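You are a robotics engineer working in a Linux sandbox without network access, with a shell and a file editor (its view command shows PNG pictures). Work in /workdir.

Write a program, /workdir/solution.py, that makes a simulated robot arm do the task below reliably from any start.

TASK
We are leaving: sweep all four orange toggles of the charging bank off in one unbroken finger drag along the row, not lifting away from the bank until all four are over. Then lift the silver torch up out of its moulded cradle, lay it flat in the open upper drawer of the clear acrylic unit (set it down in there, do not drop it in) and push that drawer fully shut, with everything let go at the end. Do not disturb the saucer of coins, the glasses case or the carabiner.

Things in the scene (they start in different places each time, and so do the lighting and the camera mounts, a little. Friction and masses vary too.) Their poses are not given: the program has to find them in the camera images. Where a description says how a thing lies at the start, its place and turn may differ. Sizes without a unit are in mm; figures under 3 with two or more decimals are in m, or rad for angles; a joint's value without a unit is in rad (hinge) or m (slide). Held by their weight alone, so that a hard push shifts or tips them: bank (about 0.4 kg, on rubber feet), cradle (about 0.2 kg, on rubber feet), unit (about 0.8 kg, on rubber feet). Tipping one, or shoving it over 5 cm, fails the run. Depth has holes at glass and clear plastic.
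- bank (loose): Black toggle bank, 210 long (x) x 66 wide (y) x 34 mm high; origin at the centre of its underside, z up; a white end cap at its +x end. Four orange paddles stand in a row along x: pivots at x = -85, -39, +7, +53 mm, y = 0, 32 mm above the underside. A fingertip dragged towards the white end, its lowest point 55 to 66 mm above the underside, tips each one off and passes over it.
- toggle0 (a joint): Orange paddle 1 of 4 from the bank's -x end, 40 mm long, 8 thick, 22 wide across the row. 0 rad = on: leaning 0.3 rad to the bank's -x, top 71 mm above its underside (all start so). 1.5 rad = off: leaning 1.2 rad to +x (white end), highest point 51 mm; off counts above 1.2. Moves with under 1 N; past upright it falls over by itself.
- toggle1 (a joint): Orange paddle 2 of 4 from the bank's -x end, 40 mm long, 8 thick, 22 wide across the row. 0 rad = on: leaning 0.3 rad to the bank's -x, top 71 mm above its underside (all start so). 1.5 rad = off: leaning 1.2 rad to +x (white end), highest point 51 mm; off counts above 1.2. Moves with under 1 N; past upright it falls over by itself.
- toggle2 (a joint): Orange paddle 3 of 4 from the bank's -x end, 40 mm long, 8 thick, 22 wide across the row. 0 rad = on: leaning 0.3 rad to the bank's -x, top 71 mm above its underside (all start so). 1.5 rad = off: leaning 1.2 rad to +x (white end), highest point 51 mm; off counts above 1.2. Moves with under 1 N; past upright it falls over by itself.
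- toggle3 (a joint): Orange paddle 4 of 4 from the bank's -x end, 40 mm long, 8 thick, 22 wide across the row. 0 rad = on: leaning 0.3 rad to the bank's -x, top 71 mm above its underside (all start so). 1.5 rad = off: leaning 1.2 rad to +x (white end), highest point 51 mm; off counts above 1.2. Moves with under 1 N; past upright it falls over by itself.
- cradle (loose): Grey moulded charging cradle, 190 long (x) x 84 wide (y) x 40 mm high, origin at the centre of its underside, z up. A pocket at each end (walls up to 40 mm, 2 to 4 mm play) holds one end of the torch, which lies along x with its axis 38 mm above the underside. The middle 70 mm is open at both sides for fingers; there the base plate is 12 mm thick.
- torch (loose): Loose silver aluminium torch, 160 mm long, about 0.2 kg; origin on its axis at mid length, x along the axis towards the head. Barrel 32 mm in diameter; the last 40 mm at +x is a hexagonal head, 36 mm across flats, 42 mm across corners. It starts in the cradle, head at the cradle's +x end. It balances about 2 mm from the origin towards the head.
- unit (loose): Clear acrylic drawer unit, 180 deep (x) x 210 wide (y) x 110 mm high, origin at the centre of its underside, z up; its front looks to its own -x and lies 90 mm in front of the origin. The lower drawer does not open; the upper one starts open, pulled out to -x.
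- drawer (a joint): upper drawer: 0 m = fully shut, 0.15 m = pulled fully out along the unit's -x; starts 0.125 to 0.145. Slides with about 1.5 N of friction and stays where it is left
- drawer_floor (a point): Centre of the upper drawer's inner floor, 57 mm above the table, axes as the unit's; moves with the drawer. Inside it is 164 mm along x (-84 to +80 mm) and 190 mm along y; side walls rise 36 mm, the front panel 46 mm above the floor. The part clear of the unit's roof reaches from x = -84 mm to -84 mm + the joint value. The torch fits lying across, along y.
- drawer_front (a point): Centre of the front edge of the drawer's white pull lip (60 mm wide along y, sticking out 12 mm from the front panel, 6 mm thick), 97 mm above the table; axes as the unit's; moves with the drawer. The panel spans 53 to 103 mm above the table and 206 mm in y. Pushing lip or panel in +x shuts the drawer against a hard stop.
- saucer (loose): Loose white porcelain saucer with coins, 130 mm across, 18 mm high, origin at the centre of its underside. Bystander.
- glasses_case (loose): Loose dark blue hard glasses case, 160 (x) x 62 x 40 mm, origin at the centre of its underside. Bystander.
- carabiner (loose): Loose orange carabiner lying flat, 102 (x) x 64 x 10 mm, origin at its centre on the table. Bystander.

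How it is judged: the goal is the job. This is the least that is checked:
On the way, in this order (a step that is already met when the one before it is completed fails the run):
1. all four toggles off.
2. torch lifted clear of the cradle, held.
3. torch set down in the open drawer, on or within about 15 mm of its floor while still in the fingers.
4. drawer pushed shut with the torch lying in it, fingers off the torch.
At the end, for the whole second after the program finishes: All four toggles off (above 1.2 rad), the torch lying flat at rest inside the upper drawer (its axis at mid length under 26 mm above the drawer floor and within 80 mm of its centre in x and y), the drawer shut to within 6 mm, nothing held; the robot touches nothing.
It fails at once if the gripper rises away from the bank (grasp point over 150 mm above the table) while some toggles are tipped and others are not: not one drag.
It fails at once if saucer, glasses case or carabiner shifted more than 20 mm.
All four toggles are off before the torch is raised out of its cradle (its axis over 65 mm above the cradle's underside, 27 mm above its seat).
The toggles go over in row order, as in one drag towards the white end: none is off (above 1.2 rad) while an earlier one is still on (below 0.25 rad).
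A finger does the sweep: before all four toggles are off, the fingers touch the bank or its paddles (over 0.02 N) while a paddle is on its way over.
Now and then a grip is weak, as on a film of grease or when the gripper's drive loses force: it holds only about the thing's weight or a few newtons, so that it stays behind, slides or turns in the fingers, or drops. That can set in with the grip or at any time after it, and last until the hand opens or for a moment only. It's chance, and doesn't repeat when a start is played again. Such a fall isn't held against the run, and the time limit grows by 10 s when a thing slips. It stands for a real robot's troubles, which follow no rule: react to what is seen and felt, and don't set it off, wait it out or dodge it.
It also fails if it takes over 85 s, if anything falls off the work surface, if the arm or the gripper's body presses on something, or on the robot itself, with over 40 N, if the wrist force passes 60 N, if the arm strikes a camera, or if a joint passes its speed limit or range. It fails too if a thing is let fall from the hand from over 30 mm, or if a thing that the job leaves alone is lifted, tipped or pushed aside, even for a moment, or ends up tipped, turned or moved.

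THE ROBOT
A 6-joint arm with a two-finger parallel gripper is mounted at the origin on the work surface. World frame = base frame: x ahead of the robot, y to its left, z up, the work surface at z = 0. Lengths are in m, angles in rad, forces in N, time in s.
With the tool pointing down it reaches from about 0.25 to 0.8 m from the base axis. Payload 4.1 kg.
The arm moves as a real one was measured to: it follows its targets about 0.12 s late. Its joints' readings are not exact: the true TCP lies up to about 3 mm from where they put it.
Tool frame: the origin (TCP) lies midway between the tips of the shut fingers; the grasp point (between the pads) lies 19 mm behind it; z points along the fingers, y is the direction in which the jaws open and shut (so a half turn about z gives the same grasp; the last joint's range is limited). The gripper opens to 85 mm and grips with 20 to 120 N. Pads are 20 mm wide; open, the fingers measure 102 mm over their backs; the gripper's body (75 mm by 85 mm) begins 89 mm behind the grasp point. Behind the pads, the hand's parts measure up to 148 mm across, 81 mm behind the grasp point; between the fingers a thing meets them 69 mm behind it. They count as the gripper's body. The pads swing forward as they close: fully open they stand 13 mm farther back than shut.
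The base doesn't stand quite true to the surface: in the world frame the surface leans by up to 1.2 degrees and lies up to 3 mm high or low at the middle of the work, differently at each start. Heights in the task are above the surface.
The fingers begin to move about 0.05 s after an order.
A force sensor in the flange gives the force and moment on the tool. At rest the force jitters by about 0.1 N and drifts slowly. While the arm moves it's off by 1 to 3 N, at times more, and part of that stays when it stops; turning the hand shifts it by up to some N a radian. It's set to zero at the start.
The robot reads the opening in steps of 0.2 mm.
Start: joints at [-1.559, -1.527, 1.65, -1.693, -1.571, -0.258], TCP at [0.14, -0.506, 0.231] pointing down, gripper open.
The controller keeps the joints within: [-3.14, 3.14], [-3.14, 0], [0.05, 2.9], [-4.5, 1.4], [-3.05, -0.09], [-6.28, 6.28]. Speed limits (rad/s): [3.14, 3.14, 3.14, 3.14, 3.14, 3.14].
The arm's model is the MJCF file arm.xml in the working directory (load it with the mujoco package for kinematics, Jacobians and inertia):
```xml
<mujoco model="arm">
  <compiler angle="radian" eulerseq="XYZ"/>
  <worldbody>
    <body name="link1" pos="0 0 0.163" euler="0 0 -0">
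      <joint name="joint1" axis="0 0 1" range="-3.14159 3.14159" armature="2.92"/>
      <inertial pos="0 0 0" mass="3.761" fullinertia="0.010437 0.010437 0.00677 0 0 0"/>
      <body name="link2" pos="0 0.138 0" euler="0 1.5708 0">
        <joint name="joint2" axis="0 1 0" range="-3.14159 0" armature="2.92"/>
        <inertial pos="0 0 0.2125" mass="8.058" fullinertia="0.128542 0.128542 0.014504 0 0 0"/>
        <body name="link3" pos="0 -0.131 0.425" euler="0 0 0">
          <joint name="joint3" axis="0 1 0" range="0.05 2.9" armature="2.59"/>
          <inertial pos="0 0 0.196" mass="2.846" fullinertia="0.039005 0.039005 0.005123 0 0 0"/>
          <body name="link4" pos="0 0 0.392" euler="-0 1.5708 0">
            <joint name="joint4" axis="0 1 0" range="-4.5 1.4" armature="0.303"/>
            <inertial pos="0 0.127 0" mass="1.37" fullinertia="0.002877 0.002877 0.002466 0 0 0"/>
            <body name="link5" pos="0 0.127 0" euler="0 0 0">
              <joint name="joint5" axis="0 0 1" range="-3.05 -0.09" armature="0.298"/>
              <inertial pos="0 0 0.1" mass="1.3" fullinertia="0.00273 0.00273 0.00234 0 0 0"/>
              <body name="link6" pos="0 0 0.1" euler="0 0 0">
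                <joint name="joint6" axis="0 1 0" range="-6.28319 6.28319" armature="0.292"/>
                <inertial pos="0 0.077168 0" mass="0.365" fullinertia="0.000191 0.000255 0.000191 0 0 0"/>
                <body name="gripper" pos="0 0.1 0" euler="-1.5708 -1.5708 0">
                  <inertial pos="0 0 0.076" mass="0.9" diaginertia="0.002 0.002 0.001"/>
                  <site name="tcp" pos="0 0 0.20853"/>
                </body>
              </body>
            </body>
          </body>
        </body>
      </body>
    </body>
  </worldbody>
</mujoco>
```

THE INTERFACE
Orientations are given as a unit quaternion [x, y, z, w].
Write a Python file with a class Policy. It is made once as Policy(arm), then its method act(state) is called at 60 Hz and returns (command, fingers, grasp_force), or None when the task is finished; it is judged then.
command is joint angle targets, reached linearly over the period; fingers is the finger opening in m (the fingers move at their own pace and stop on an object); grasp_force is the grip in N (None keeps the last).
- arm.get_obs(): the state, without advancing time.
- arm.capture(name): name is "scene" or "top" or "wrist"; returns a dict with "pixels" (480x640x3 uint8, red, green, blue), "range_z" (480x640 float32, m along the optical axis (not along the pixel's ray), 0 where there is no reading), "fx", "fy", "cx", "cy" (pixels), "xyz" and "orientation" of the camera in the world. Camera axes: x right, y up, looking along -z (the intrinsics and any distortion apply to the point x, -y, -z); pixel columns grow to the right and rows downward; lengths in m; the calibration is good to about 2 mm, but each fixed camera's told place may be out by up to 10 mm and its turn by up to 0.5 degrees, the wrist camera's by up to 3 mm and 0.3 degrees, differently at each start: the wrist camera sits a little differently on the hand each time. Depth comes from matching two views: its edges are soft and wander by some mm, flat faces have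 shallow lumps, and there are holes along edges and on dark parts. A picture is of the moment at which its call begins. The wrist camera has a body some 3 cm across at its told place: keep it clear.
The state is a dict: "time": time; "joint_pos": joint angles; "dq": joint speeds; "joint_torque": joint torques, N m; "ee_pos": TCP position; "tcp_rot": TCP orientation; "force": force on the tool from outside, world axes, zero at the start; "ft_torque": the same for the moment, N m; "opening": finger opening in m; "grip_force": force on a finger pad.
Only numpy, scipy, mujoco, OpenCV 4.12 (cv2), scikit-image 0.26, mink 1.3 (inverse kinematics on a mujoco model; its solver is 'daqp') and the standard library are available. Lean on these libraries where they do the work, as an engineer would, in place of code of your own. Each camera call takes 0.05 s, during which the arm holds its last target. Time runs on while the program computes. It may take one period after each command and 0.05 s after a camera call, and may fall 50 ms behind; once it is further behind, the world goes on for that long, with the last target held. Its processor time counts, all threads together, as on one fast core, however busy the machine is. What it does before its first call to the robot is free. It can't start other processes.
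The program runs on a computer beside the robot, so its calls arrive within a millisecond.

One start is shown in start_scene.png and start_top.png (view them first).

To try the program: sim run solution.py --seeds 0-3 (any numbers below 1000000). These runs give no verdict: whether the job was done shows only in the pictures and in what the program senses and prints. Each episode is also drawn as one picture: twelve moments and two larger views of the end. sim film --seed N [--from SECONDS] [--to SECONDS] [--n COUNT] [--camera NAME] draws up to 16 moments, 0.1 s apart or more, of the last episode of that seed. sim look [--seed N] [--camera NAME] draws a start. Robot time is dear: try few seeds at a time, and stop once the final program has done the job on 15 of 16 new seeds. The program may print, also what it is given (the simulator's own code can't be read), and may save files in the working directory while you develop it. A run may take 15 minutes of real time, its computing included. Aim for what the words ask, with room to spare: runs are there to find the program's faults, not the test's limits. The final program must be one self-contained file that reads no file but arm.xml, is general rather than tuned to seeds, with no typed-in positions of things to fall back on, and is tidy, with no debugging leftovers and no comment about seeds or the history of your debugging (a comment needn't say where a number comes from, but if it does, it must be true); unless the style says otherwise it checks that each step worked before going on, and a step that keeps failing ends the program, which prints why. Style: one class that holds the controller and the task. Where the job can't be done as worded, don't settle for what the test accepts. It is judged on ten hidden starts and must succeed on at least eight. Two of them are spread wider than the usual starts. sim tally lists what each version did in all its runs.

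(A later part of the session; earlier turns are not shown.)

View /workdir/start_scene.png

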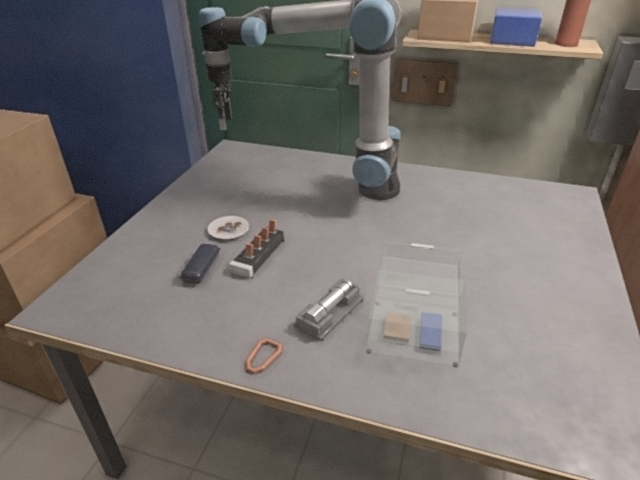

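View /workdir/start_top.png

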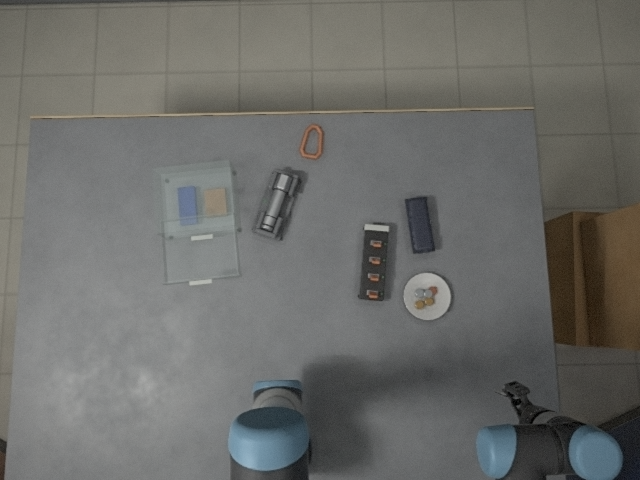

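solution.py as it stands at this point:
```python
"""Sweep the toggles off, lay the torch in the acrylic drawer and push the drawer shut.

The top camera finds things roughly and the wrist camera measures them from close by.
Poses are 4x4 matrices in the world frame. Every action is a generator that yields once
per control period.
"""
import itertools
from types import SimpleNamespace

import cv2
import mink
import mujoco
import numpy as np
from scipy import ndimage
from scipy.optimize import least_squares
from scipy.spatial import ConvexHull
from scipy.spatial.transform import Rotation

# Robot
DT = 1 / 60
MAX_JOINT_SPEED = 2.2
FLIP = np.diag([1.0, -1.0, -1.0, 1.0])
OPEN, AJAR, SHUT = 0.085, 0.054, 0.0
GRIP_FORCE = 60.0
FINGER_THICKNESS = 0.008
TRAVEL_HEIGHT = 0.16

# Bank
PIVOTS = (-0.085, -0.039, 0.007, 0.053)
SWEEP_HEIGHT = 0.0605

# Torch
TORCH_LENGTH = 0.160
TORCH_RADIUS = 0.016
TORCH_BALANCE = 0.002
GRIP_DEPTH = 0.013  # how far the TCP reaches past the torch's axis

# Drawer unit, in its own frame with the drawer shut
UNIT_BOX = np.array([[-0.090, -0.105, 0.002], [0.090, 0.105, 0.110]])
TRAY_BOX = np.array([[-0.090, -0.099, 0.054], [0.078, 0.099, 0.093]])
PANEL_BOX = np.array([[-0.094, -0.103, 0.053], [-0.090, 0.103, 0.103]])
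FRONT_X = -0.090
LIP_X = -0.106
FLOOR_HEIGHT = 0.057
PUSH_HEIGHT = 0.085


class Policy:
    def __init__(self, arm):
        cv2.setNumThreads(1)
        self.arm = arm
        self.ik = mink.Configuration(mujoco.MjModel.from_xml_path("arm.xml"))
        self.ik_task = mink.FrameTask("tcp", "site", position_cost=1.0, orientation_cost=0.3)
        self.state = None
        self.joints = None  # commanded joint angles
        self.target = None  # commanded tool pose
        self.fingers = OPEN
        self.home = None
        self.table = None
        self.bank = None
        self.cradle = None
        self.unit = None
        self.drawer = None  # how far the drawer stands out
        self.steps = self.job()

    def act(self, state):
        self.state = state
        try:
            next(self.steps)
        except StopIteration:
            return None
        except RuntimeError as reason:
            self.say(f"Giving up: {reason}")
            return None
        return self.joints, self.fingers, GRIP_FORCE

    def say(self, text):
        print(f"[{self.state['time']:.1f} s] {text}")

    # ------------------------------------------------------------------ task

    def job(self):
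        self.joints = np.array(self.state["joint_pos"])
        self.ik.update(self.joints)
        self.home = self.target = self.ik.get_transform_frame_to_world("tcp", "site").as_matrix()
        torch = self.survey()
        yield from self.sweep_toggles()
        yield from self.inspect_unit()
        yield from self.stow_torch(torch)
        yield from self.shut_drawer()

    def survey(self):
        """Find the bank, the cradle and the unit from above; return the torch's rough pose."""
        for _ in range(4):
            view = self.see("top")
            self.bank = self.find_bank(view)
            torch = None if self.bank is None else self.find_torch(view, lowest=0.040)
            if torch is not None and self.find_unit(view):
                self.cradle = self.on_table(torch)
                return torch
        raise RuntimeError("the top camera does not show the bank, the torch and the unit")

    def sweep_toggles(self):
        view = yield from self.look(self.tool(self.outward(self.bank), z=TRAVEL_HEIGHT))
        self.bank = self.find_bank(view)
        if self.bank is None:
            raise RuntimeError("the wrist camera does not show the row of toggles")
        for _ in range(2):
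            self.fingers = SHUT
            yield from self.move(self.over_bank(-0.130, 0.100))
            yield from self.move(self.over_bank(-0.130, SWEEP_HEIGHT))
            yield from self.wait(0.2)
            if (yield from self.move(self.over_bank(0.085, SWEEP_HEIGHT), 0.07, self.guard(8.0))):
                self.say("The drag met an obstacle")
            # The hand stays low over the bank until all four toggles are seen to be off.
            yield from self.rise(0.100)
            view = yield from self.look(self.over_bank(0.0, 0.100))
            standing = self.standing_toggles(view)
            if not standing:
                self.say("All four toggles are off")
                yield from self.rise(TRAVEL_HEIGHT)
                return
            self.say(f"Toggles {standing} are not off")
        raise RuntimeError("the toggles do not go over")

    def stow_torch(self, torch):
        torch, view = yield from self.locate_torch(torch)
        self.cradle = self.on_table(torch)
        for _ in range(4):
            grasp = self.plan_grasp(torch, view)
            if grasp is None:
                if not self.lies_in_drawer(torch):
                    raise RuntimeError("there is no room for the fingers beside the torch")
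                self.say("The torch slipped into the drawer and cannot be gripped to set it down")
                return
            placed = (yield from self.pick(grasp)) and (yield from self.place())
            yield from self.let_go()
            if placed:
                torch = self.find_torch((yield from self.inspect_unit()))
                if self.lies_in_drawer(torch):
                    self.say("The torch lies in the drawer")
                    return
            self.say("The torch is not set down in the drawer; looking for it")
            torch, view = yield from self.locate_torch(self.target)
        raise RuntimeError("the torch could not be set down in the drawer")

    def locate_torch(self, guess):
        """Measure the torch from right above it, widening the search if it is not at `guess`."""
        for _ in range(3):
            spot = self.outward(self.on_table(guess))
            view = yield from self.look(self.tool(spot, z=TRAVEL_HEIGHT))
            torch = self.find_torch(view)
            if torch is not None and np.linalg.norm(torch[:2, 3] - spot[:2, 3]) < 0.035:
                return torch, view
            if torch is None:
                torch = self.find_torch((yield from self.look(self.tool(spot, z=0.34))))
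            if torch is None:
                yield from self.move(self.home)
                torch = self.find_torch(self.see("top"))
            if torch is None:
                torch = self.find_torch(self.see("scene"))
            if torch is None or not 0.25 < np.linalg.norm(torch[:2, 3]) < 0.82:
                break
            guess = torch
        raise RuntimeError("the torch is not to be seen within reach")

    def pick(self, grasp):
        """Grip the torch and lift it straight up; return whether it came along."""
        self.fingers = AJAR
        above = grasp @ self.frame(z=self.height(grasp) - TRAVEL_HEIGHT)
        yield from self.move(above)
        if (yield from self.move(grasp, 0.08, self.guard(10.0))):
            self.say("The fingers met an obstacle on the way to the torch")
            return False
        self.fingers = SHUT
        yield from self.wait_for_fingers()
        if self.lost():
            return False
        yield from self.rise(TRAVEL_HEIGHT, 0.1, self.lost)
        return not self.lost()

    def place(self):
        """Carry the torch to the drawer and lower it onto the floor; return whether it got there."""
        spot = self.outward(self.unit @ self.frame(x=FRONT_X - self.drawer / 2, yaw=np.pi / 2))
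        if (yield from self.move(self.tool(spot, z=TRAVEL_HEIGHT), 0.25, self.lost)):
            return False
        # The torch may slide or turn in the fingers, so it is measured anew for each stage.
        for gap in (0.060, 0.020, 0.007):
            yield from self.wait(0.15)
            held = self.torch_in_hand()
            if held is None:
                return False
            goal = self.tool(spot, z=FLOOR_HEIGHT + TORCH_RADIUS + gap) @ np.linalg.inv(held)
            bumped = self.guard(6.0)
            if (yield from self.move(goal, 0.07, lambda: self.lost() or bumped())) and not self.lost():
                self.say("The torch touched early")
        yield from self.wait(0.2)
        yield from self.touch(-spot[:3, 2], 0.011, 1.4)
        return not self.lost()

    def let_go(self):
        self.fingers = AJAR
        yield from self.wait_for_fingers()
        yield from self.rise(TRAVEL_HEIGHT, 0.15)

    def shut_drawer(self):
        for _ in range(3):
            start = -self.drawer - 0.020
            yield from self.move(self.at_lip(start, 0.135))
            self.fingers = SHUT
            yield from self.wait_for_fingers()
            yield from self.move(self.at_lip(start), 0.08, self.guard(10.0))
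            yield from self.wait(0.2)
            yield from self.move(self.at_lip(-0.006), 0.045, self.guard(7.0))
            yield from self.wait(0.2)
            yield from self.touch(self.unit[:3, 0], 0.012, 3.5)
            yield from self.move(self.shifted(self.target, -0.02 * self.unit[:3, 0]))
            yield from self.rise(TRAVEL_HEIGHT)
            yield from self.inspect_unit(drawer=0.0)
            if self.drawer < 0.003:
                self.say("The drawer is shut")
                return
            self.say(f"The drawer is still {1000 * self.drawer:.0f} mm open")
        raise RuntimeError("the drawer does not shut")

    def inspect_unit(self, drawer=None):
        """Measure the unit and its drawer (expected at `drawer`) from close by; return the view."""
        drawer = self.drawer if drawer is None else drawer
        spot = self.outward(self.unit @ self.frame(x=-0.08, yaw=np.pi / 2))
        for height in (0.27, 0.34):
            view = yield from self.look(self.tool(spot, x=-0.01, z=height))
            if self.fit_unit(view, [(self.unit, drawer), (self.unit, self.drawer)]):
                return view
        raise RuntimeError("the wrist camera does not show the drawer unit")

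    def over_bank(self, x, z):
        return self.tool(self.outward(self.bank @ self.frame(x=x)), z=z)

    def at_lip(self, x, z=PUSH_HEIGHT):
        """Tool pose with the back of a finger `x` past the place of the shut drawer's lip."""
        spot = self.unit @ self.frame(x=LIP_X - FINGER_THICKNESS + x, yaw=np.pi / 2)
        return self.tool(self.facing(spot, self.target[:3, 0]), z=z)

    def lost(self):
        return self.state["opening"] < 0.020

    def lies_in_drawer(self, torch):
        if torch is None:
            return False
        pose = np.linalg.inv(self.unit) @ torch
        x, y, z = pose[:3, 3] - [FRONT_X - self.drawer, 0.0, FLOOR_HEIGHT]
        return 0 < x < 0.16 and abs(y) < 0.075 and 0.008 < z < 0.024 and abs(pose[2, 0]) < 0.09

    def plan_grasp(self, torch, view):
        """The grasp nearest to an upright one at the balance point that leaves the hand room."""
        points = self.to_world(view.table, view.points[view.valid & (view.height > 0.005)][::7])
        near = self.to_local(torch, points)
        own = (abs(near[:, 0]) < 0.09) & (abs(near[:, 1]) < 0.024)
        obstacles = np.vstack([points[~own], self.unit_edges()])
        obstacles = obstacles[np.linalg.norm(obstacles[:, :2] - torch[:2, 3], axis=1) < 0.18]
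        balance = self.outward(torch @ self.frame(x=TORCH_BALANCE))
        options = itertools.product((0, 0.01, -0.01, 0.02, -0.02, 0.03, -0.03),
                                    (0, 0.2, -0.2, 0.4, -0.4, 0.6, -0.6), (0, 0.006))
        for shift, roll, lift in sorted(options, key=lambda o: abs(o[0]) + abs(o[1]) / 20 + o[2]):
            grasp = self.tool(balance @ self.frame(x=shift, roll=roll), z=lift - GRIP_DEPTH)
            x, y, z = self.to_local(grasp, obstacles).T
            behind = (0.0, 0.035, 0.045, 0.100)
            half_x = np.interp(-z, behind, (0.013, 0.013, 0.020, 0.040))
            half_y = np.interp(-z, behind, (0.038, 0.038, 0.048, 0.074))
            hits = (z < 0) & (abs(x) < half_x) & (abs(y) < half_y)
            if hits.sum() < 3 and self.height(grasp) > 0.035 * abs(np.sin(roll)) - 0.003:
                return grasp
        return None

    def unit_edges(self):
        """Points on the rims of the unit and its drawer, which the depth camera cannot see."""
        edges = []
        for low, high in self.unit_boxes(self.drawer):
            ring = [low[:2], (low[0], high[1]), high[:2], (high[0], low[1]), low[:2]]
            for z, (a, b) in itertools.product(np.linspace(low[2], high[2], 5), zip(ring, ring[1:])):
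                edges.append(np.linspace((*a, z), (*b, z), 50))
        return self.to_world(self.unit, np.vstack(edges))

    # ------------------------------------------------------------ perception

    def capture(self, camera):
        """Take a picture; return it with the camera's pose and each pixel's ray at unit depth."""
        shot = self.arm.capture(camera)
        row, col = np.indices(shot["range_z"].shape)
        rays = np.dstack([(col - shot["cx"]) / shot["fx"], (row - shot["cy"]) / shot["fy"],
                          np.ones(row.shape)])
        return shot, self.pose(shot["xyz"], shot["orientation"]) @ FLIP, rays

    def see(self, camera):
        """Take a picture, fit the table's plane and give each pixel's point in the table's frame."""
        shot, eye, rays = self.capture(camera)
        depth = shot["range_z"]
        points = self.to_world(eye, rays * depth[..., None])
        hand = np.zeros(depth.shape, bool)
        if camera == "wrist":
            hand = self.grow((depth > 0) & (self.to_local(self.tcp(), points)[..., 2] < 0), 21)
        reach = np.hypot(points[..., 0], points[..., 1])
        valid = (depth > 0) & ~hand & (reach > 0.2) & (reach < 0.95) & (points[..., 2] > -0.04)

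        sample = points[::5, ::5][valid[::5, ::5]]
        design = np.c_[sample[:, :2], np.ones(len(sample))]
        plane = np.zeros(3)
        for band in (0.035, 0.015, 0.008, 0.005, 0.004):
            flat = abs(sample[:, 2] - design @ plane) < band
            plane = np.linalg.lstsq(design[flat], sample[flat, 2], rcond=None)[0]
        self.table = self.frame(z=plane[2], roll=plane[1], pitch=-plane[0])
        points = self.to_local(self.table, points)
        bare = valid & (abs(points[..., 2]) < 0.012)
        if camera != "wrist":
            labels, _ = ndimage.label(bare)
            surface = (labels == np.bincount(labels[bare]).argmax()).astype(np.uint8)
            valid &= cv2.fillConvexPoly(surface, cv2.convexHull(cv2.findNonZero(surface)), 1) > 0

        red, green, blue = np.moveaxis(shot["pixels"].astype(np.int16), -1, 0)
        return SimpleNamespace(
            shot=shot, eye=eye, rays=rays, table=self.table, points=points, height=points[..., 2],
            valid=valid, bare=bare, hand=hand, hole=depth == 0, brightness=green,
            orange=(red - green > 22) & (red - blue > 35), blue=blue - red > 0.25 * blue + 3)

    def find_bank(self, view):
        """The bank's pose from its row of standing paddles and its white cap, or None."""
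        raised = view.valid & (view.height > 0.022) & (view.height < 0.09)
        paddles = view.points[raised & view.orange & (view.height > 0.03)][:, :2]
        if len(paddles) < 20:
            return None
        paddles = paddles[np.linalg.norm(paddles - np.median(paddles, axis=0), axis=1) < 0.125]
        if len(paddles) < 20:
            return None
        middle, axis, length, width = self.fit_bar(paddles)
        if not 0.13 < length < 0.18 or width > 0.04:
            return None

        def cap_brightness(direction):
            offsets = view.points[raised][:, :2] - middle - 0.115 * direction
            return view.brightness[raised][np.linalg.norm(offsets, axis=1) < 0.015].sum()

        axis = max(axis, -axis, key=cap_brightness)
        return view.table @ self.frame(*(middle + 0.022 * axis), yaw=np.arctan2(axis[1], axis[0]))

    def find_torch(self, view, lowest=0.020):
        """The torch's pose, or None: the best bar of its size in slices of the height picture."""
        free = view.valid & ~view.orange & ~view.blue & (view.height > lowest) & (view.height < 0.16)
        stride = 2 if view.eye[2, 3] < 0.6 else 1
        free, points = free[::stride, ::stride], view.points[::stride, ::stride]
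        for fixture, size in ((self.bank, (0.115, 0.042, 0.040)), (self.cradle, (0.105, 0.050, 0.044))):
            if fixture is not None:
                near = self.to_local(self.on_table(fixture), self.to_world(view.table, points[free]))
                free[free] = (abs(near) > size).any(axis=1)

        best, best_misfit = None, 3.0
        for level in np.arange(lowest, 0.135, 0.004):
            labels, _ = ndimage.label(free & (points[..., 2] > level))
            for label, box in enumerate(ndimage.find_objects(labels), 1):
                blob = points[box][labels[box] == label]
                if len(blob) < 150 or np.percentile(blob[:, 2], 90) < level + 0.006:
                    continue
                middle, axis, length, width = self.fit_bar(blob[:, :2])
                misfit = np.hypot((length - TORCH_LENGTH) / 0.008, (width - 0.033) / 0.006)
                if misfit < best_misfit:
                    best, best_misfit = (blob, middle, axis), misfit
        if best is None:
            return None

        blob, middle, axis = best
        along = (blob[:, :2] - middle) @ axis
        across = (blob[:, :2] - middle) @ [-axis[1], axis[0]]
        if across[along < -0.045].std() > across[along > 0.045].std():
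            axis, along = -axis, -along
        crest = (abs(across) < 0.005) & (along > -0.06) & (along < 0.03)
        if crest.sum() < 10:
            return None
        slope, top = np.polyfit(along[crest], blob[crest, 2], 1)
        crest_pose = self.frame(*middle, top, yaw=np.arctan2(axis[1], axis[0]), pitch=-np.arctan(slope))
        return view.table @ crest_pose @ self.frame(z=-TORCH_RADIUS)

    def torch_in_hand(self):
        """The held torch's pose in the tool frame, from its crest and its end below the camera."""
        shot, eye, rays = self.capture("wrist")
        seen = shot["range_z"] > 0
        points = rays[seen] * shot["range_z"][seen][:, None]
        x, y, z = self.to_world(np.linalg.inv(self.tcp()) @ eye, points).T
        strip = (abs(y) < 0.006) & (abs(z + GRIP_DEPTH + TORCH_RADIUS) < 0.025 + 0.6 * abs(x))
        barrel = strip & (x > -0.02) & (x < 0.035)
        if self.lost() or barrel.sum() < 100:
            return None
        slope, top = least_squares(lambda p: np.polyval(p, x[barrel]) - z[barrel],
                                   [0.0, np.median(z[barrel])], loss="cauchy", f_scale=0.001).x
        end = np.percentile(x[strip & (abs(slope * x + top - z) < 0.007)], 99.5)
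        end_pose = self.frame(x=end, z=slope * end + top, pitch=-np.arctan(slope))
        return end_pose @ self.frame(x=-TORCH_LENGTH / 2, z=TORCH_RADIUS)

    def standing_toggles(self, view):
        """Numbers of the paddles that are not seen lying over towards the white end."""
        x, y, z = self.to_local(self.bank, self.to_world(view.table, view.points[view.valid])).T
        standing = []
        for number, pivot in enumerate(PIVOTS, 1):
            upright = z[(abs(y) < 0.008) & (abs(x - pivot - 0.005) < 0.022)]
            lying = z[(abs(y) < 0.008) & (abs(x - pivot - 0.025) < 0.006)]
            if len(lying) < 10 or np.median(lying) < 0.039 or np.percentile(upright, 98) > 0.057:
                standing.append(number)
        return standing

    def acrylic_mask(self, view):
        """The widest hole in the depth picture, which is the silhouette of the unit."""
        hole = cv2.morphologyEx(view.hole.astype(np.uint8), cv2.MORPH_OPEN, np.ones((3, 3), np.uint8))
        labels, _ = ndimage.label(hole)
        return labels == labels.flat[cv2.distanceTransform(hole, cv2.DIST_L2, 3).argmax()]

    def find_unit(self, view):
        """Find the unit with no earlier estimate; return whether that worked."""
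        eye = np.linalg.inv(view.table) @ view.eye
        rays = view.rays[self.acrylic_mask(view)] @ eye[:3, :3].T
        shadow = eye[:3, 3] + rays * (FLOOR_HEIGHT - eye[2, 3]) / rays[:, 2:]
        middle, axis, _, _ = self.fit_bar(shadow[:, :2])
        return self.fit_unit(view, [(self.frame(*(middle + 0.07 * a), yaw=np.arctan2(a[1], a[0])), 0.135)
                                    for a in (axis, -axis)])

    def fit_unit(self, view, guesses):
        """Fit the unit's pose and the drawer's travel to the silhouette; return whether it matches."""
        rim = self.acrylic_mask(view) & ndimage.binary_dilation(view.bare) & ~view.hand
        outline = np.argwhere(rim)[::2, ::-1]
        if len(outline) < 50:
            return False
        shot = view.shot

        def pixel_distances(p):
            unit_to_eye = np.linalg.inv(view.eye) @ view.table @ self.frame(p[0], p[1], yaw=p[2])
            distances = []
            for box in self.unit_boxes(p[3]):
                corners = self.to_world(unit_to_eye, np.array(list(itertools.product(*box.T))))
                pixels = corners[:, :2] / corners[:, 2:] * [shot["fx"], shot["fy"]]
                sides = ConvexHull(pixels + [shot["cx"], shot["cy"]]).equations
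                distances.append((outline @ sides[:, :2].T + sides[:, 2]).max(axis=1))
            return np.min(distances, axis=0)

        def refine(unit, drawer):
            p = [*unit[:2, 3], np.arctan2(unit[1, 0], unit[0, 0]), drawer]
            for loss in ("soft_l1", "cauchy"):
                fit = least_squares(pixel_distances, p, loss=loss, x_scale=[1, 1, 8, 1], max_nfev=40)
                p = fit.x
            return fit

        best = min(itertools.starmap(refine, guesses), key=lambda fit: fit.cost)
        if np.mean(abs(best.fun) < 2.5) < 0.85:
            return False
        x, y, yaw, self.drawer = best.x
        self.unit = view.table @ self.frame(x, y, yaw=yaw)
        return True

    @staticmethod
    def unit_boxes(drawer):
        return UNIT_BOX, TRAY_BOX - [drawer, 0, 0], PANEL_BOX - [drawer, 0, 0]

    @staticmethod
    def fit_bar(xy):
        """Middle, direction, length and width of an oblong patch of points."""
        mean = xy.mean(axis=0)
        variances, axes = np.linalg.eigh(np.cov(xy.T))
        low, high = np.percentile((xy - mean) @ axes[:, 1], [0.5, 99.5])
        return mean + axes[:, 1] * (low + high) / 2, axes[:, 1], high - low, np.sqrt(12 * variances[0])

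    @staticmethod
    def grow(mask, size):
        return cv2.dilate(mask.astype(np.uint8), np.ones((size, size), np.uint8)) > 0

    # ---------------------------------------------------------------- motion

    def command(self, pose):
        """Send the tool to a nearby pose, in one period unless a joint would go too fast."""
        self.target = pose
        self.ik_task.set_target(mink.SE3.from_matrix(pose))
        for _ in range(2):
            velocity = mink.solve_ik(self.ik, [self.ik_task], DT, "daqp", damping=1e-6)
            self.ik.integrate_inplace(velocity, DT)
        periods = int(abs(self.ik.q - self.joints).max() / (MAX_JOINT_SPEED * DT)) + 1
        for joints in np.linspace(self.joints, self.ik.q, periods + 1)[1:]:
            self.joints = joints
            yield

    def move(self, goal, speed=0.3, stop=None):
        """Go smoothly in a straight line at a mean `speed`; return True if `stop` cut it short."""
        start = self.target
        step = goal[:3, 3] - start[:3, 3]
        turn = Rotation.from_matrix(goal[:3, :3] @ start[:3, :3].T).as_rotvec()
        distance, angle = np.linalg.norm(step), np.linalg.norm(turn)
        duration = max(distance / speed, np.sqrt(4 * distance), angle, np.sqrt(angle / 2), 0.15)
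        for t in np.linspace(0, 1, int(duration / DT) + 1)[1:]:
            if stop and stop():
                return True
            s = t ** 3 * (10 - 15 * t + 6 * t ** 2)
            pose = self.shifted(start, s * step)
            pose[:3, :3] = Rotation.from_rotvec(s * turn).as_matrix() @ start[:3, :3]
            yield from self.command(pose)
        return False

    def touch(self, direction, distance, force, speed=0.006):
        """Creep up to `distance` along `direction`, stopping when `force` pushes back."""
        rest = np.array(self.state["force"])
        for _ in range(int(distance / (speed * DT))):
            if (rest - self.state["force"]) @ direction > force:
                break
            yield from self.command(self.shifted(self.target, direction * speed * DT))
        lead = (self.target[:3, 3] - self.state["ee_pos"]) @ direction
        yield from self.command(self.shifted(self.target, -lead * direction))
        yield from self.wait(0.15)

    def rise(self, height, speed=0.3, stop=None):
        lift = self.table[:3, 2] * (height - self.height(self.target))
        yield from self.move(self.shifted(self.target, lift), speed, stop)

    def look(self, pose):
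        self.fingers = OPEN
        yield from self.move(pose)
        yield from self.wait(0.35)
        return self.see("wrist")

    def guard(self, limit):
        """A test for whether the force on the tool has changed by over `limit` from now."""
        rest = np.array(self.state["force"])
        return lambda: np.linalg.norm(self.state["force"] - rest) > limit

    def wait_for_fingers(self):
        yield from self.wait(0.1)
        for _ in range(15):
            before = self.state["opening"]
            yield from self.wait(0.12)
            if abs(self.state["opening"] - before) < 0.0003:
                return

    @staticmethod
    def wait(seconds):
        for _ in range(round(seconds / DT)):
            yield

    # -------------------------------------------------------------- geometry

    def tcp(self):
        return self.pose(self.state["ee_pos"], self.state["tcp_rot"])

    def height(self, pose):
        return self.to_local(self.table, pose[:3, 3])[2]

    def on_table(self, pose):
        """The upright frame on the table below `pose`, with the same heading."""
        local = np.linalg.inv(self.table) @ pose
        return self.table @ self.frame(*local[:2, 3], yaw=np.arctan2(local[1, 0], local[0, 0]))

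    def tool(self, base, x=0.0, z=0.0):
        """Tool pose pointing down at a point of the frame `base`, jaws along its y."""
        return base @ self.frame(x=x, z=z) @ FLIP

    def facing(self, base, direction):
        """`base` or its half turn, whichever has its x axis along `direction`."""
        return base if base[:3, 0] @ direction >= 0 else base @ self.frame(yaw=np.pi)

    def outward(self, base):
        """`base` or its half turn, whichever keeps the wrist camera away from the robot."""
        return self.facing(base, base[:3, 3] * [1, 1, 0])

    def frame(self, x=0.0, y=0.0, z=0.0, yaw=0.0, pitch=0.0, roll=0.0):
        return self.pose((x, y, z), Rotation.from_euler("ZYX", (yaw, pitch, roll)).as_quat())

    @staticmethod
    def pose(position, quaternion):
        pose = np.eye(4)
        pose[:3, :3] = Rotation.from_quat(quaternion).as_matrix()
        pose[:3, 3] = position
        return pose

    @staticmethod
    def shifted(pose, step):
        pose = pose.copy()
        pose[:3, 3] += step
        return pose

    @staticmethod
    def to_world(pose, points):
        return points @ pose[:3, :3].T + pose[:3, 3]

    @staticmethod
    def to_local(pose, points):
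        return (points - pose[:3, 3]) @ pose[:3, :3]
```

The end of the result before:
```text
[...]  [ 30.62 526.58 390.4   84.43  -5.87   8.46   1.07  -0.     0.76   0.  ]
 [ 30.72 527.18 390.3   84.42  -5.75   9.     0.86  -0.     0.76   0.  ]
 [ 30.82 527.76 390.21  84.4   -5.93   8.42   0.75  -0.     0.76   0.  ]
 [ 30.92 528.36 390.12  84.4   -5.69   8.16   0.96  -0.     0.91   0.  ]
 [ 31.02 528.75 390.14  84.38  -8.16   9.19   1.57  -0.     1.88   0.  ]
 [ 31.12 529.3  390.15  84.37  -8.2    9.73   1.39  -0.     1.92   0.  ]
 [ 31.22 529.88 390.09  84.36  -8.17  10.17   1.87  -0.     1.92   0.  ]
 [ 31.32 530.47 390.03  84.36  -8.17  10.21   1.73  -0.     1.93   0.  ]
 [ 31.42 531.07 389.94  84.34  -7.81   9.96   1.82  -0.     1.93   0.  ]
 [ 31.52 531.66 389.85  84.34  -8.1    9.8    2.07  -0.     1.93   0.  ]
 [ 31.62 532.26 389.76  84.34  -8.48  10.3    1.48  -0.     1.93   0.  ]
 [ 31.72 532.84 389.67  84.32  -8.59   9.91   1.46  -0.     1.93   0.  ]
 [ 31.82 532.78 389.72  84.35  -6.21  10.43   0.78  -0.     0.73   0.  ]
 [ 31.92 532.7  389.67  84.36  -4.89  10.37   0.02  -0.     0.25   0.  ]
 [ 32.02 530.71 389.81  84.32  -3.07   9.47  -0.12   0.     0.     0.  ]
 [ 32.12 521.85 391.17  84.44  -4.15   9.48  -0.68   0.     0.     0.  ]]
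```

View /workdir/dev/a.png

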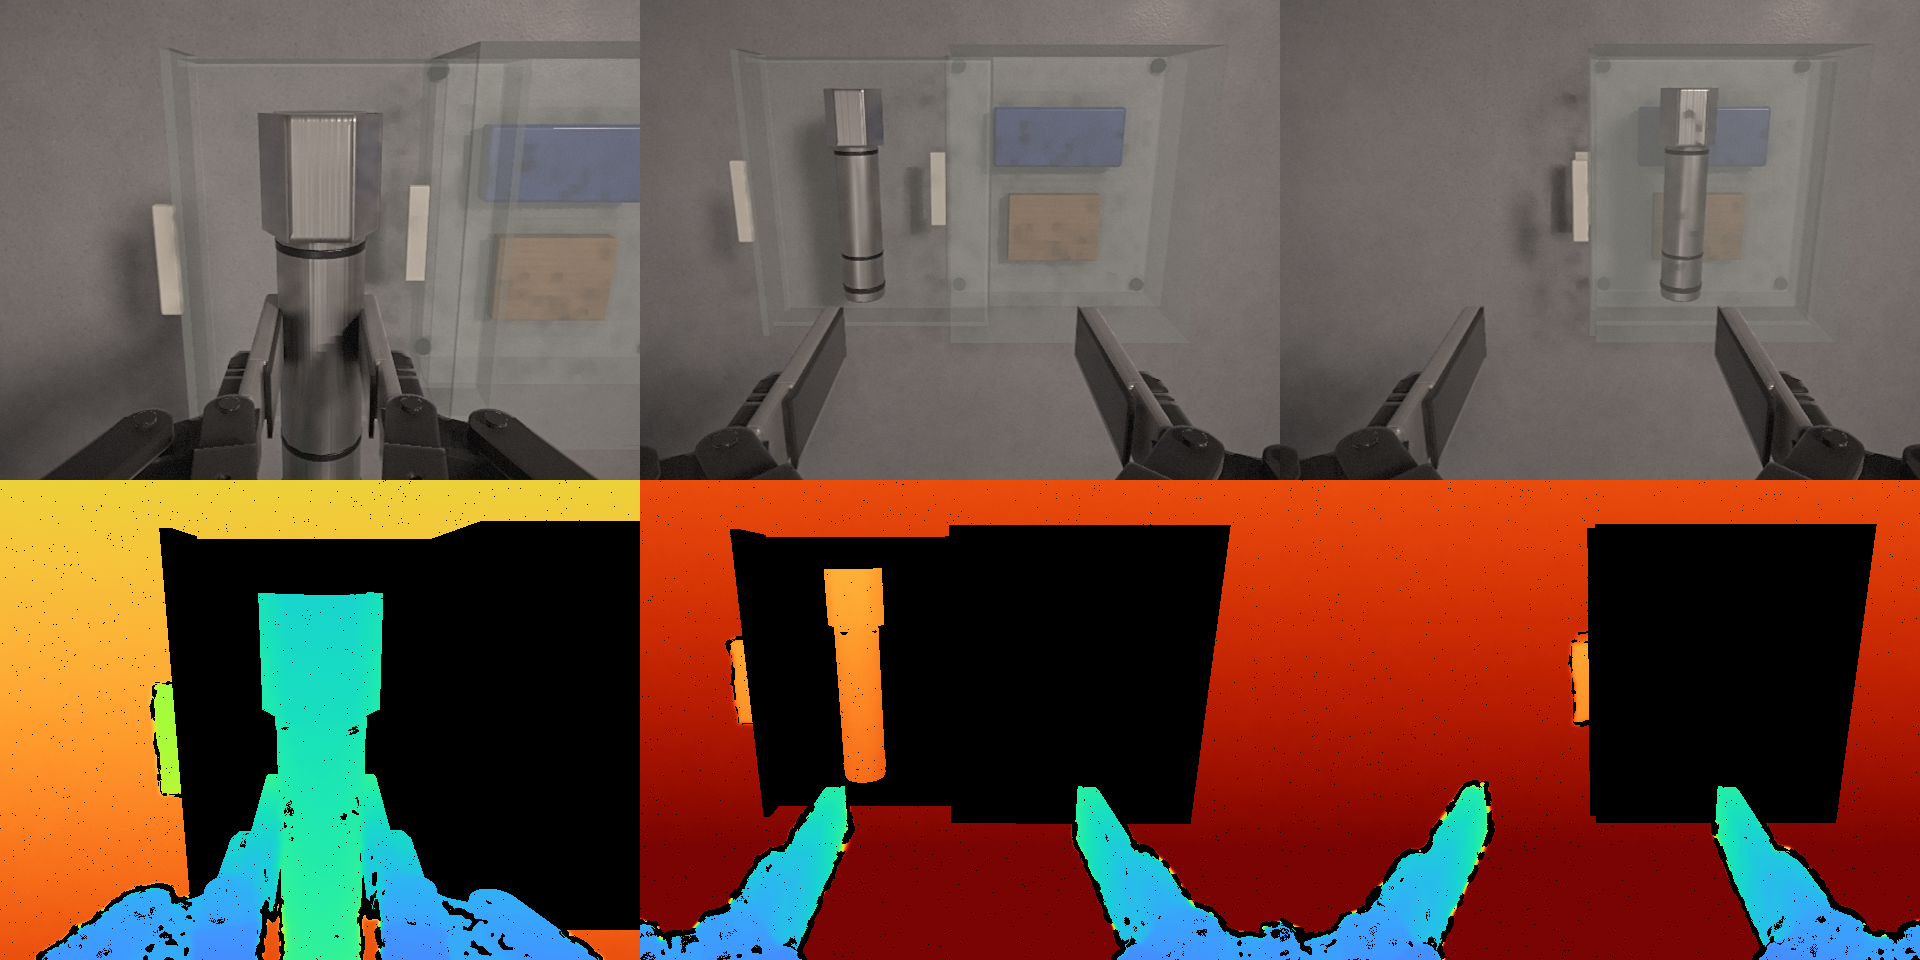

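```bash
cd /workdir; python - <<'E'
s=open('solution.py').read()
def rep(a,b):
    global s
    assert s.count(a)==1,a
    s=s.replace(a,b)
def block(a,b,t):
    global s
    s=s[:s.index(a)]+t+s[s.index(b):]
rep("0.085, 0.054, 0.0","0.085, 0.050, 0.0")
rep("self.guard(8.0)","self.guard(12.0)")
rep("        for _ in range(4):\n            grasp","        for _ in range(6):\n            grasp")
block("    def pick(","    def let_go(",'''    def pick(self, grasp):
        """Grip the torch and lift it straight up; return whether it is firmly in the hand."""
        self.fingers = AJAR
        yield from self.move(grasp @ self.frame(z=self.height(grasp) - TRAVEL_HEIGHT))
        yield from self.move(grasp @ self.frame(z=-0.040))
        if (yield from self.move(grasp, 0.05, self.guard(10.0))):
            self.say("The fingers met an obstacle on the way to the torch")
            yield from self.command(self.tcp())
            return False
        self.fingers = SHUT
        yield from self.wait_for_fingers()
        yield from self.rise(TRAVEL_HEIGHT, 0.1, self.slack)
        if not self.slack():
            return True
        self.say("The grip gave way")
        blocked = self.guard(6.0)
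        yield from self.move(grasp, 0.1, lambda: self.lost() or blocked())
        return False

    def place(self):
        """Carry the torch to the drawer and lower it onto the floor; return whether it got there."""
        spot = self.outward(self.unit @ self.frame(x=FRONT_X - self.drawer / 2, yaw=np.pi / 2))
        up = spot[:3, 2]
        yield from self.move(self.tool(spot, z=TRAVEL_HEIGHT), 0.25, self.lost)
        # The torch may slide or turn in the fingers, so it is measured anew for each stage.
        held = self.frame(z=-GRIP_DEPTH)
        for gap, speed, limit in ((0.060, 0.1, np.inf), (0.020, 0.07, 8.0), (0.007, 0.03, 5.0)):
            yield from self.wait(0.15)
            if self.lost():
                return False
            seen = self.torch_in_hand()
            held = held if seen is None else seen
            goal = self.tool(spot, z=FLOOR_HEIGHT + TORCH_RADIUS + gap) @ np.linalg.inv(held)
            if (yield from self.move(goal, speed, self.guard(limit, up))):
                self.say("The torch met an obstacle above the drawer's floor")
                yield from self.command(self.tcp())
                return False
        yield from self.wait(0.15)
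        yield from self.touch(-up, 0.010, 1.4)
        return not self.lost()

''')
rep("        for _ in range(3):\n            start =","        # The unit slides under a few newtons, so the hard stop is felt for lightly at first.\n        for stop_force in (1.5, 3.0, 4.5):\n            start =")
rep("self.at_lip(-0.006), 0.045, self.guard(7.0))","self.at_lip(-0.007), 0.045, self.guard(7.0, -self.unit[:3, 0]))")
rep("0.012, 3.5)","0.012, stop_force)")
rep('''    def lies_in_drawer''','''    def slack(self):
        return self.lost() or self.state["grip_force"] < GRIP_FORCE / 2

    def lies_in_drawer''')
block("        options = itertools.product(","            x, y, z = self.to_local(grasp",'''        shifts = (0, 0.01, -0.01, 0.02, -0.02, 0.03, -0.03)
        leans = ((0, 0), (0, 0.006), (0.2, 0.003), (-0.2, 0.003), (0.35, 0.007), (-0.35, 0.007))
        options = [(shift, roll, lift) for shift in shifts for roll, lift in leans]
        for shift, roll, lift in sorted(options, key=lambda o: abs(o[0]) + abs(o[1]) / 20 + o[2]):
            grasp = self.tool(balance @ self.frame(x=shift, roll=roll), z=lift - GRIP_DEPTH)
''')
rep("(0.038, 0.038, 0.048, 0.074)","(0.035, 0.035, 0.046, 0.074)")
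rep(" and self.height(grasp) > 0.035 * abs(np.sin(roll)) - 0.003","")
rep("if self.lost() or barrel.sum() < 100","if barrel.sum() < 100")
rep("hole = cv2.morphologyEx(view.hole.astype(np.uint8), cv2.MORPH_OPEN, np.ones((3, 3), np.uint8))","hole = (view.hole & ~view.hand).astype(np.uint8)\n        hole = cv2.morphologyEx(hole, cv2.MORPH_OPEN, np.ones((3, 3), np.uint8))")
rep("ndimage.binary_dilation(view.bare) & ~view.hand","ndimage.binary_dilation(view.bare)")
block('        """Creep up to','            yield from self.command(self.shifted(self.target, direction','''        """Creep up to `distance` along `direction`, stopping when the resistance rises by `force`."""
        resistance = []
        for _ in range(int(distance / (speed * DT))):
            resistance.append(-direction @ self.state["force"])
            if len(resistance) > 6 and min(resistance[-2:]) > np.median(resistance[:-2]) + force:
                break
''')
block("    def guard(","    def wait_for_fingers",'''    def guard(self, limit, direction=None):
        """A test for whether the force on the tool (along `direction`) has grown by over `limit`."""
        rest = np.array(self.state["force"])
        measure = np.linalg.norm if direction is None else direction.dot
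        return lambda: measure(self.state["force"] - rest) > limit

''')
open('solution.py','w').write(s)
E
cat > dev/t5.py <<'E'
import sys;sys.path.insert(0,'.')
from solution import *
import pickle
S,L=pickle.load(open('dev/r_361547.pkl','rb'))
class A:
    def capture(s,n): return S[s.k][1]
a=A();a.k=0;p=Policy(a);p.survey();a.k=-3;p.state=S[-3][2];v=p.see('wrist');print(p.fit_unit(v,[(p.unit,p.drawer)]),p.drawer)
im=v.shot['pixels'].copy();im[p.acrylic_mask(v)&ndimage.binary_dilation(v.bare)]=(0,0,255);cv2.imwrite('dev/a.png',im)
E
python dev/t5.py
cat > dev/inj.py <<'E'

_Q=Policy
class Policy(_Q):
    t0=None; done=False
    def place(s):
        if s.t0 is None:
            s.t0=s.state['time']+{378577:1.1,373934:0.0,417406:0.75,345424:1.15,361547:2.3,369674:1.5}.get(s.tag,(s.tag%25)/10); s.say(f'  INJECT at {s.t0:.1f}')
        return (yield from super().place())
    def act(s,st):
        r=super().act(st)
        if r and s.t0 and 0<st['time']-s.t0<0.13: return r[0],0.04,r[2]
        return r
E
cat solution.py dev/wrap.py dev/inj.py > dev/drop.py; sim run dev/drop.py --seeds 3-7
```

```text
False 0.13669179464695863
seed 3: ran (41.91 s, 0.44 s of it while the program computed)
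  peaks (forces smoothed over 0.04 s; joint_speed as a share of its limit): {'wrist_N': 9.49, 'joint_speed': 0.45}
  printed:
    tag 361547
    [0.0 s]   torch [ 0.5914 -0.0663  0.0364 -0.2535 -0.0076] h=0.0356 inunit=
    [0.0 s]   unit True [ 0.5896  0.4005  0.0008 -0.1215  0.0181] j=0.1367
    [7.8 s] All four toggles are off
    [11.1 s]   unit True [ 0.5889  0.4046  0.0059 -0.109   0.0177] j=0.1363
    [13.3 s]   torch [ 0.5842 -0.0618  0.0402 -0.2534  0.0191] h=0.0377 inunit=[ 0.0466 -0.4639  0.0366 -0.1444  0.0025]
    [16.6 s]   INJECT at 18.9
    [18.7 s]   held [-0.0019  0.     -0.0113  0.     -0.0052] op=0.0274 grip=60.2
    [20.3 s] The torch is not set down in the drawer; looking for it
    [20.8 s]   torch [0.4405 0.416  0.0762 1.4903 0.0231] h=0.0737 inunit=[-0.1475 -0.0043  0.0729  1.5988  0.0168]
    [24.0 s]   held [-0.0036  0.     -0.0115  0.     -0.0044] op=0.0274 grip=61.6
    [24.6 s]   held [-0.0036  0.     -0.0115  0.     -0.005 ] op=0.0274 grip=61.6
    [25.3 s]   held [-0.0036  0.     -0.0115  0.     -0.0038] op=0.0274 grip=61.5
    [27.5 s]   touch after 7.4 mm, peak 5.8 N
    [29.7 s]   unit False [ 0.5889  0.4046  0.0059 -0.109   0.0177] j=0.1363
    [30.6 s]   unit True [ 0.5893  0.4043  0.0064 -0.1111  0.0176] j=0.1355
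    [30.6 s]   torch [0.4325 0.4214 0.0773 1.4557 0.0302] h=0.0737 inunit=[-0.1564  0.0001  0.0737  1.5662  0.0234]
    [30.6 s] The torch lies in the drawer
    [38.6 s]   touch after 8.4 mm, peak 3.3 N
    [40.4 s]   unit True [ 0.5898  0.4046  0.006  -0.1107  0.0176] j=-0.0007
    [40.4 s] The drawer is shut
seed 4: ran (47.98 s, 0.33 s of it while the program computed)
  peaks (forces smoothed over 0.04 s; joint_speed as a share of its limit): {'wrist_N': 12.04, 'joint_speed': 0.42}
  printed:
    tag 378577
    [0.0 s]   torch [ 0.5772 -0.2996  0.0349 -0.2322  0.0328] h=0.0374 inunit=
    [0.0 s]   unit True [ 0.6598  0.2637 -0.0043  0.0961 -0.0141] j=0.1410
    [8.5 s] All four toggles are off
    [11.0 s]   unit True [ 0.6638  0.2579  0.0007  0.0994 -0.0125] j=0.1429
    [13.4 s]   torch [ 0.5788 -0.3033  0.0413 -0.2337 -0.0061] h=0.0378 inunit=[-0.1408 -0.5502  0.0363 -0.3332  0.0042]
    [16.7 s]   INJECT at 17.8
    [19.0 s] The torch is not set down in the drawer; looking for it
    [19.5 s]   torch [ 0.509   0.1058  0.0191 -2.6637 -0.0361] h=0.0168 inunit=[-0.1693 -0.1361  0.0157 -2.7631 -0.0495]
    [24.9 s]   held [ 0.0014  0.     -0.0045  0.      0.0439] op=0.0272 grip=60.1
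    [25.5 s]   held [ 0.0014  0.     -0.0045  0.      0.0406] op=0.0272 grip=60.2
    [26.0 s] The torch met an obstacle above the drawer's floor
    [27.0 s] The torch is not set down in the drawer; looking for it
    [27.5 s]   torch [ 0.514   0.2433  0.0937  1.6823 -0.2196] h=0.0918 inunit=[-0.1516 -0.0001  0.0911  1.58   -0.2151]
    [29.5 s] The grip gave way
    [30.6 s] The torch is not set down in the drawer; looking for it
    [31.2 s]   torch [ 0.5143  0.2432  0.0937  1.6812 -0.2193] h=0.0918 inunit=[-0.1514 -0.0002  0.0911  1.579  -0.2149]
    [34.4 s]   held [-0.0005  0.     -0.012   0.     -0.001 ] op=0.0279 grip=62.4
    [35.0 s]   held [-0.0005  0.     -0.012   0.     -0.0017] op=0.0279 grip=62.4
    [35.5 s] The torch met an obstacle above the drawer's floor
    [36.5 s] The torch is not set down in the drawer; looking for it
    [37.0 s]   torch [ 0.5088  0.2434  0.0938  1.701  -0.2178] h=0.0919 inunit=[-0.1568  0.0005  0.0912  1.5988 -0.2136]
    [39.0 s] The grip gave way
    [40.1 s] The torch is not set down in the drawer; looking for it
    [40.7 s]   torch [ 0.5091  0.2433  0.0939  1.7022 -0.218 ] h=0.092 inunit=[-0.1565  0.0003  0.0912  1.5999 -0.2137]
    [44.0 s]   held [ 0.0004  0.     -0.0119  0.     -0.0021] op=0.0279 grip=62.4
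    [44.5 s]   held [ 0.0004  0.     -0.0119  0.     -0.0028] op=0.0279 grip=62.4
    [45.1 s] The torch met an obstacle above the drawer's floor
    [46.1 s] The torch is not set down in the drawer; looking for it
    [46.6 s]   torch [ 0.5086  0.2445  0.0936  1.6834 -0.2171] h=0.0917 inunit=[-0.1569  0.0016  0.091   1.5812 -0.2127]
    [46.6 s] Giving up: the torch could not be set down in the drawer
seed 5: ran (45.23 s, 0.48 s of it while the program computed)
  peaks (forces smoothed over 0.04 s; joint_speed as a share of its limit): {'wrist_N': 9.29, 'joint_speed': 0.42}
  printed:
    tag 373934
    [0.0 s]   torch [0.5592 0.1073 0.0368 2.802  0.0067] h=0.0369 inunit=
    [0.0 s]   unit True [ 0.6096  0.4148  0.0054 -0.0824 -0.0029] j=0.1374
    [8.2 s] All four toggles are off
    [11.3 s]   unit True [ 0.6129  0.4159  0.0042 -0.0785 -0.0002] j=0.1385
    [13.5 s]   torch [ 0.5559  0.1043  0.0375 -0.3382 -0.0021] h=0.0383 inunit=[-0.0324 -0.3145  0.0387 -0.2597  0.0026]
    [16.8 s]   INJECT at 16.8
    [17.9 s] The torch is not set down in the drawer; looking for it
    [18.4 s]   torch [ 0.5503  0.1061  0.0375 -0.3386 -0.0021] h=0.0383 inunit=[-0.0382 -0.3132  0.0387 -0.26    0.0025]
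    [23.8 s]   held [-0.0002  0.     -0.0131  0.     -0.0017] op=0.0281 grip=60.2
    [24.4 s]   held [-0.0002  0.     -0.0131  0.     -0.0026] op=0.0281 grip=60.2
    [25.1 s]   held [-0.0002  0.     -0.0132  0.     -0.0008] op=0.0281 grip=60.2
    [26.5 s]   touch after 3.1 mm, peak 3.1 N
    [28.7 s]   unit True [ 0.6129  0.416   0.0043 -0.0788 -0.0005] j=0.1385
    [28.7 s]   torch [0.4576 0.4268 0.0791 1.4847 0.0396] h=0.0748 inunit=[-0.1557 -0.0002  0.0748  1.5635  0.0223]
    [28.7 s] The torch lies in the drawer
    [35.9 s]   touch after 3.9 mm, peak 2.3 N
    [37.8 s]   unit True [ 0.6132  0.4161  0.0043 -0.0784 -0.0001] j=0.0076
    [37.8 s] The drawer is still 8 mm open
    [41.9 s]   touch after 3.8 mm, peak 3.8 N
    [43.8 s]   unit True [ 0.6133  0.416   0.0043 -0.08   -0.0002] j=0.0023
    [43.8 s] The drawer is shut
seed 6: ran (41.54 s, 0.38 s of it while the program computed)
  peaks (forces smoothed over 0.04 s; joint_speed as a share of its limit): {'wrist_N': 9.21, 'joint_speed': 0.44}
  printed:
    tag 417406
    [0.0 s]   torch [ 0.5748 -0.2605  0.0465 -0.1037 -0.0146] h=0.0349 inunit=
    [0.0 s]   unit True [ 0.6183  0.2641  0.0107 -0.1861 -0.0131] j=0.1254
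    [8.7 s] All four toggles are off
    [11.4 s]   unit True [ 0.626   0.2666  0.0055 -0.178  -0.0152] j=0.1299
    [13.7 s]   torch [ 0.5742 -0.2634  0.0423 -0.1222 -0.0174] h=0.0376 inunit=[ 0.0424 -0.5309  0.037   0.0558 -0.0022]
    [17.0 s]   INJECT at 17.8
    [19.0 s] The torch is not set down in the drawer; looking for it
    [19.5 s]   torch [ 0.5297 -0.0756  0.0218  0.3413  0.0093] h=0.0163 inunit=[-0.0343 -0.3539  0.0155  0.5195  0.0229]
    [20.4 s]   torch [ 0.5293 -0.0784  0.022   0.3402  0.0017] h=0.0165 inunit=[-0.0342 -0.3567  0.0157  0.5183  0.0153]
    [25.6 s]   held [-0.0015  0.     -0.0124  0.     -0.0075] op=0.0277 grip=60.4
    [26.2 s]   held [-0.0016  0.     -0.0124  0.     -0.0045] op=0.0277 grip=60.4
    [27.0 s]   held [-0.0016  0.     -0.0124  0.     -0.0056] op=0.0277 grip=60.4
    [28.8 s]   touch after 5.8 mm, peak 2.9 N
    [31.0 s]   unit True [ 0.626   0.2663  0.0055 -0.1786 -0.0153] j=0.1299
    [31.0 s]   torch [0.4776 0.293  0.0818 1.3917 0.021 ] h=0.074 inunit=[-0.1519 -0.0002  0.074   1.5705  0.0218]
    [31.0 s] The torch lies in the drawer
    [38.2 s]   touch after 5.8 mm, peak 3.8 N
    [40.1 s]   unit True [ 0.6262  0.2666  0.0055 -0.1786 -0.0153] j=0.0006
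    [40.1 s] The drawer is shut
seed 7: ran (38.36 s, 0.33 s of it while the program computed)
  peaks (forces smoothed over 0.04 s; joint_speed as a share of its limit): {'wrist_N': 10.61, 'joint_speed': 0.45}
  printed:
    tag 345424
    [0.0 s]   torch [ 0.5218  0.0113  0.0252  0.2484 -0.0259] h=0.0338 inunit=
    [0.0 s]   unit True [ 0.6461  0.3342 -0.0017  0.102   0.017 ] j=0.1417
    [7.9 s] All four toggles are off
    [11.1 s]   unit True [0.6442 0.3282 0.0098 0.108  0.0128] j=0.1424
    [13.0 s]   torch [0.5123 0.0077 0.041  0.2575 0.0122] h=0.038 inunit=[-0.1654 -0.3041  0.0366  0.1495 -0.0021]
    [16.2 s]   INJECT at 17.4
    [18.5 s] The torch is not set down in the drawer; looking for it
    [19.0 s]   torch [0.4925 0.314  0.0823 1.7116 0.028 ] h=0.0744 inunit=[-0.1515  0.0031  0.0744  1.6032  0.0175]
    [22.2 s]   held [-0.0027  0.     -0.0124  0.     -0.0034] op=0.0277 grip=62.0
    [22.8 s]   held [-0.0027  0.     -0.0124  0.     -0.0022] op=0.0277 grip=62.0
    [23.6 s]   held [-0.0027  0.     -0.0124  0.     -0.0031] op=0.0277 grip=62.0
    [25.2 s]   touch after 4.8 mm, peak 3.4 N
    [27.4 s]   unit True [0.6449 0.3285 0.0098 0.1074 0.0127] j=0.1415
    [27.4 s]   torch [0.4853 0.3092 0.0818 1.679  0.0322] h=0.0741 inunit=[-0.1598 -0.0012  0.0741  1.5712  0.0208]
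    [27.4 s] The torch lies in the drawer
    [35.1 s]   touch after 6.6 mm, peak 3.6 N
    [36.9 s]   unit True [0.6452 0.3284 0.0097 0.1052 0.0127] j=0.0012
    [36.9 s] The drawer is shut
seed 3 drawn, picture: /workdir/pics/film_20_3.png
seed 4 drawn, picture: /workdir/pics/film_20_4.png
seed 5 drawn, picture: /workdir/pics/film_20_5.png
seed 6 drawn, picture: /workdir/pics/film_20_6.png
seed 7 drawn, picture: /workdir/pics/film_20_7.png
5 run
```

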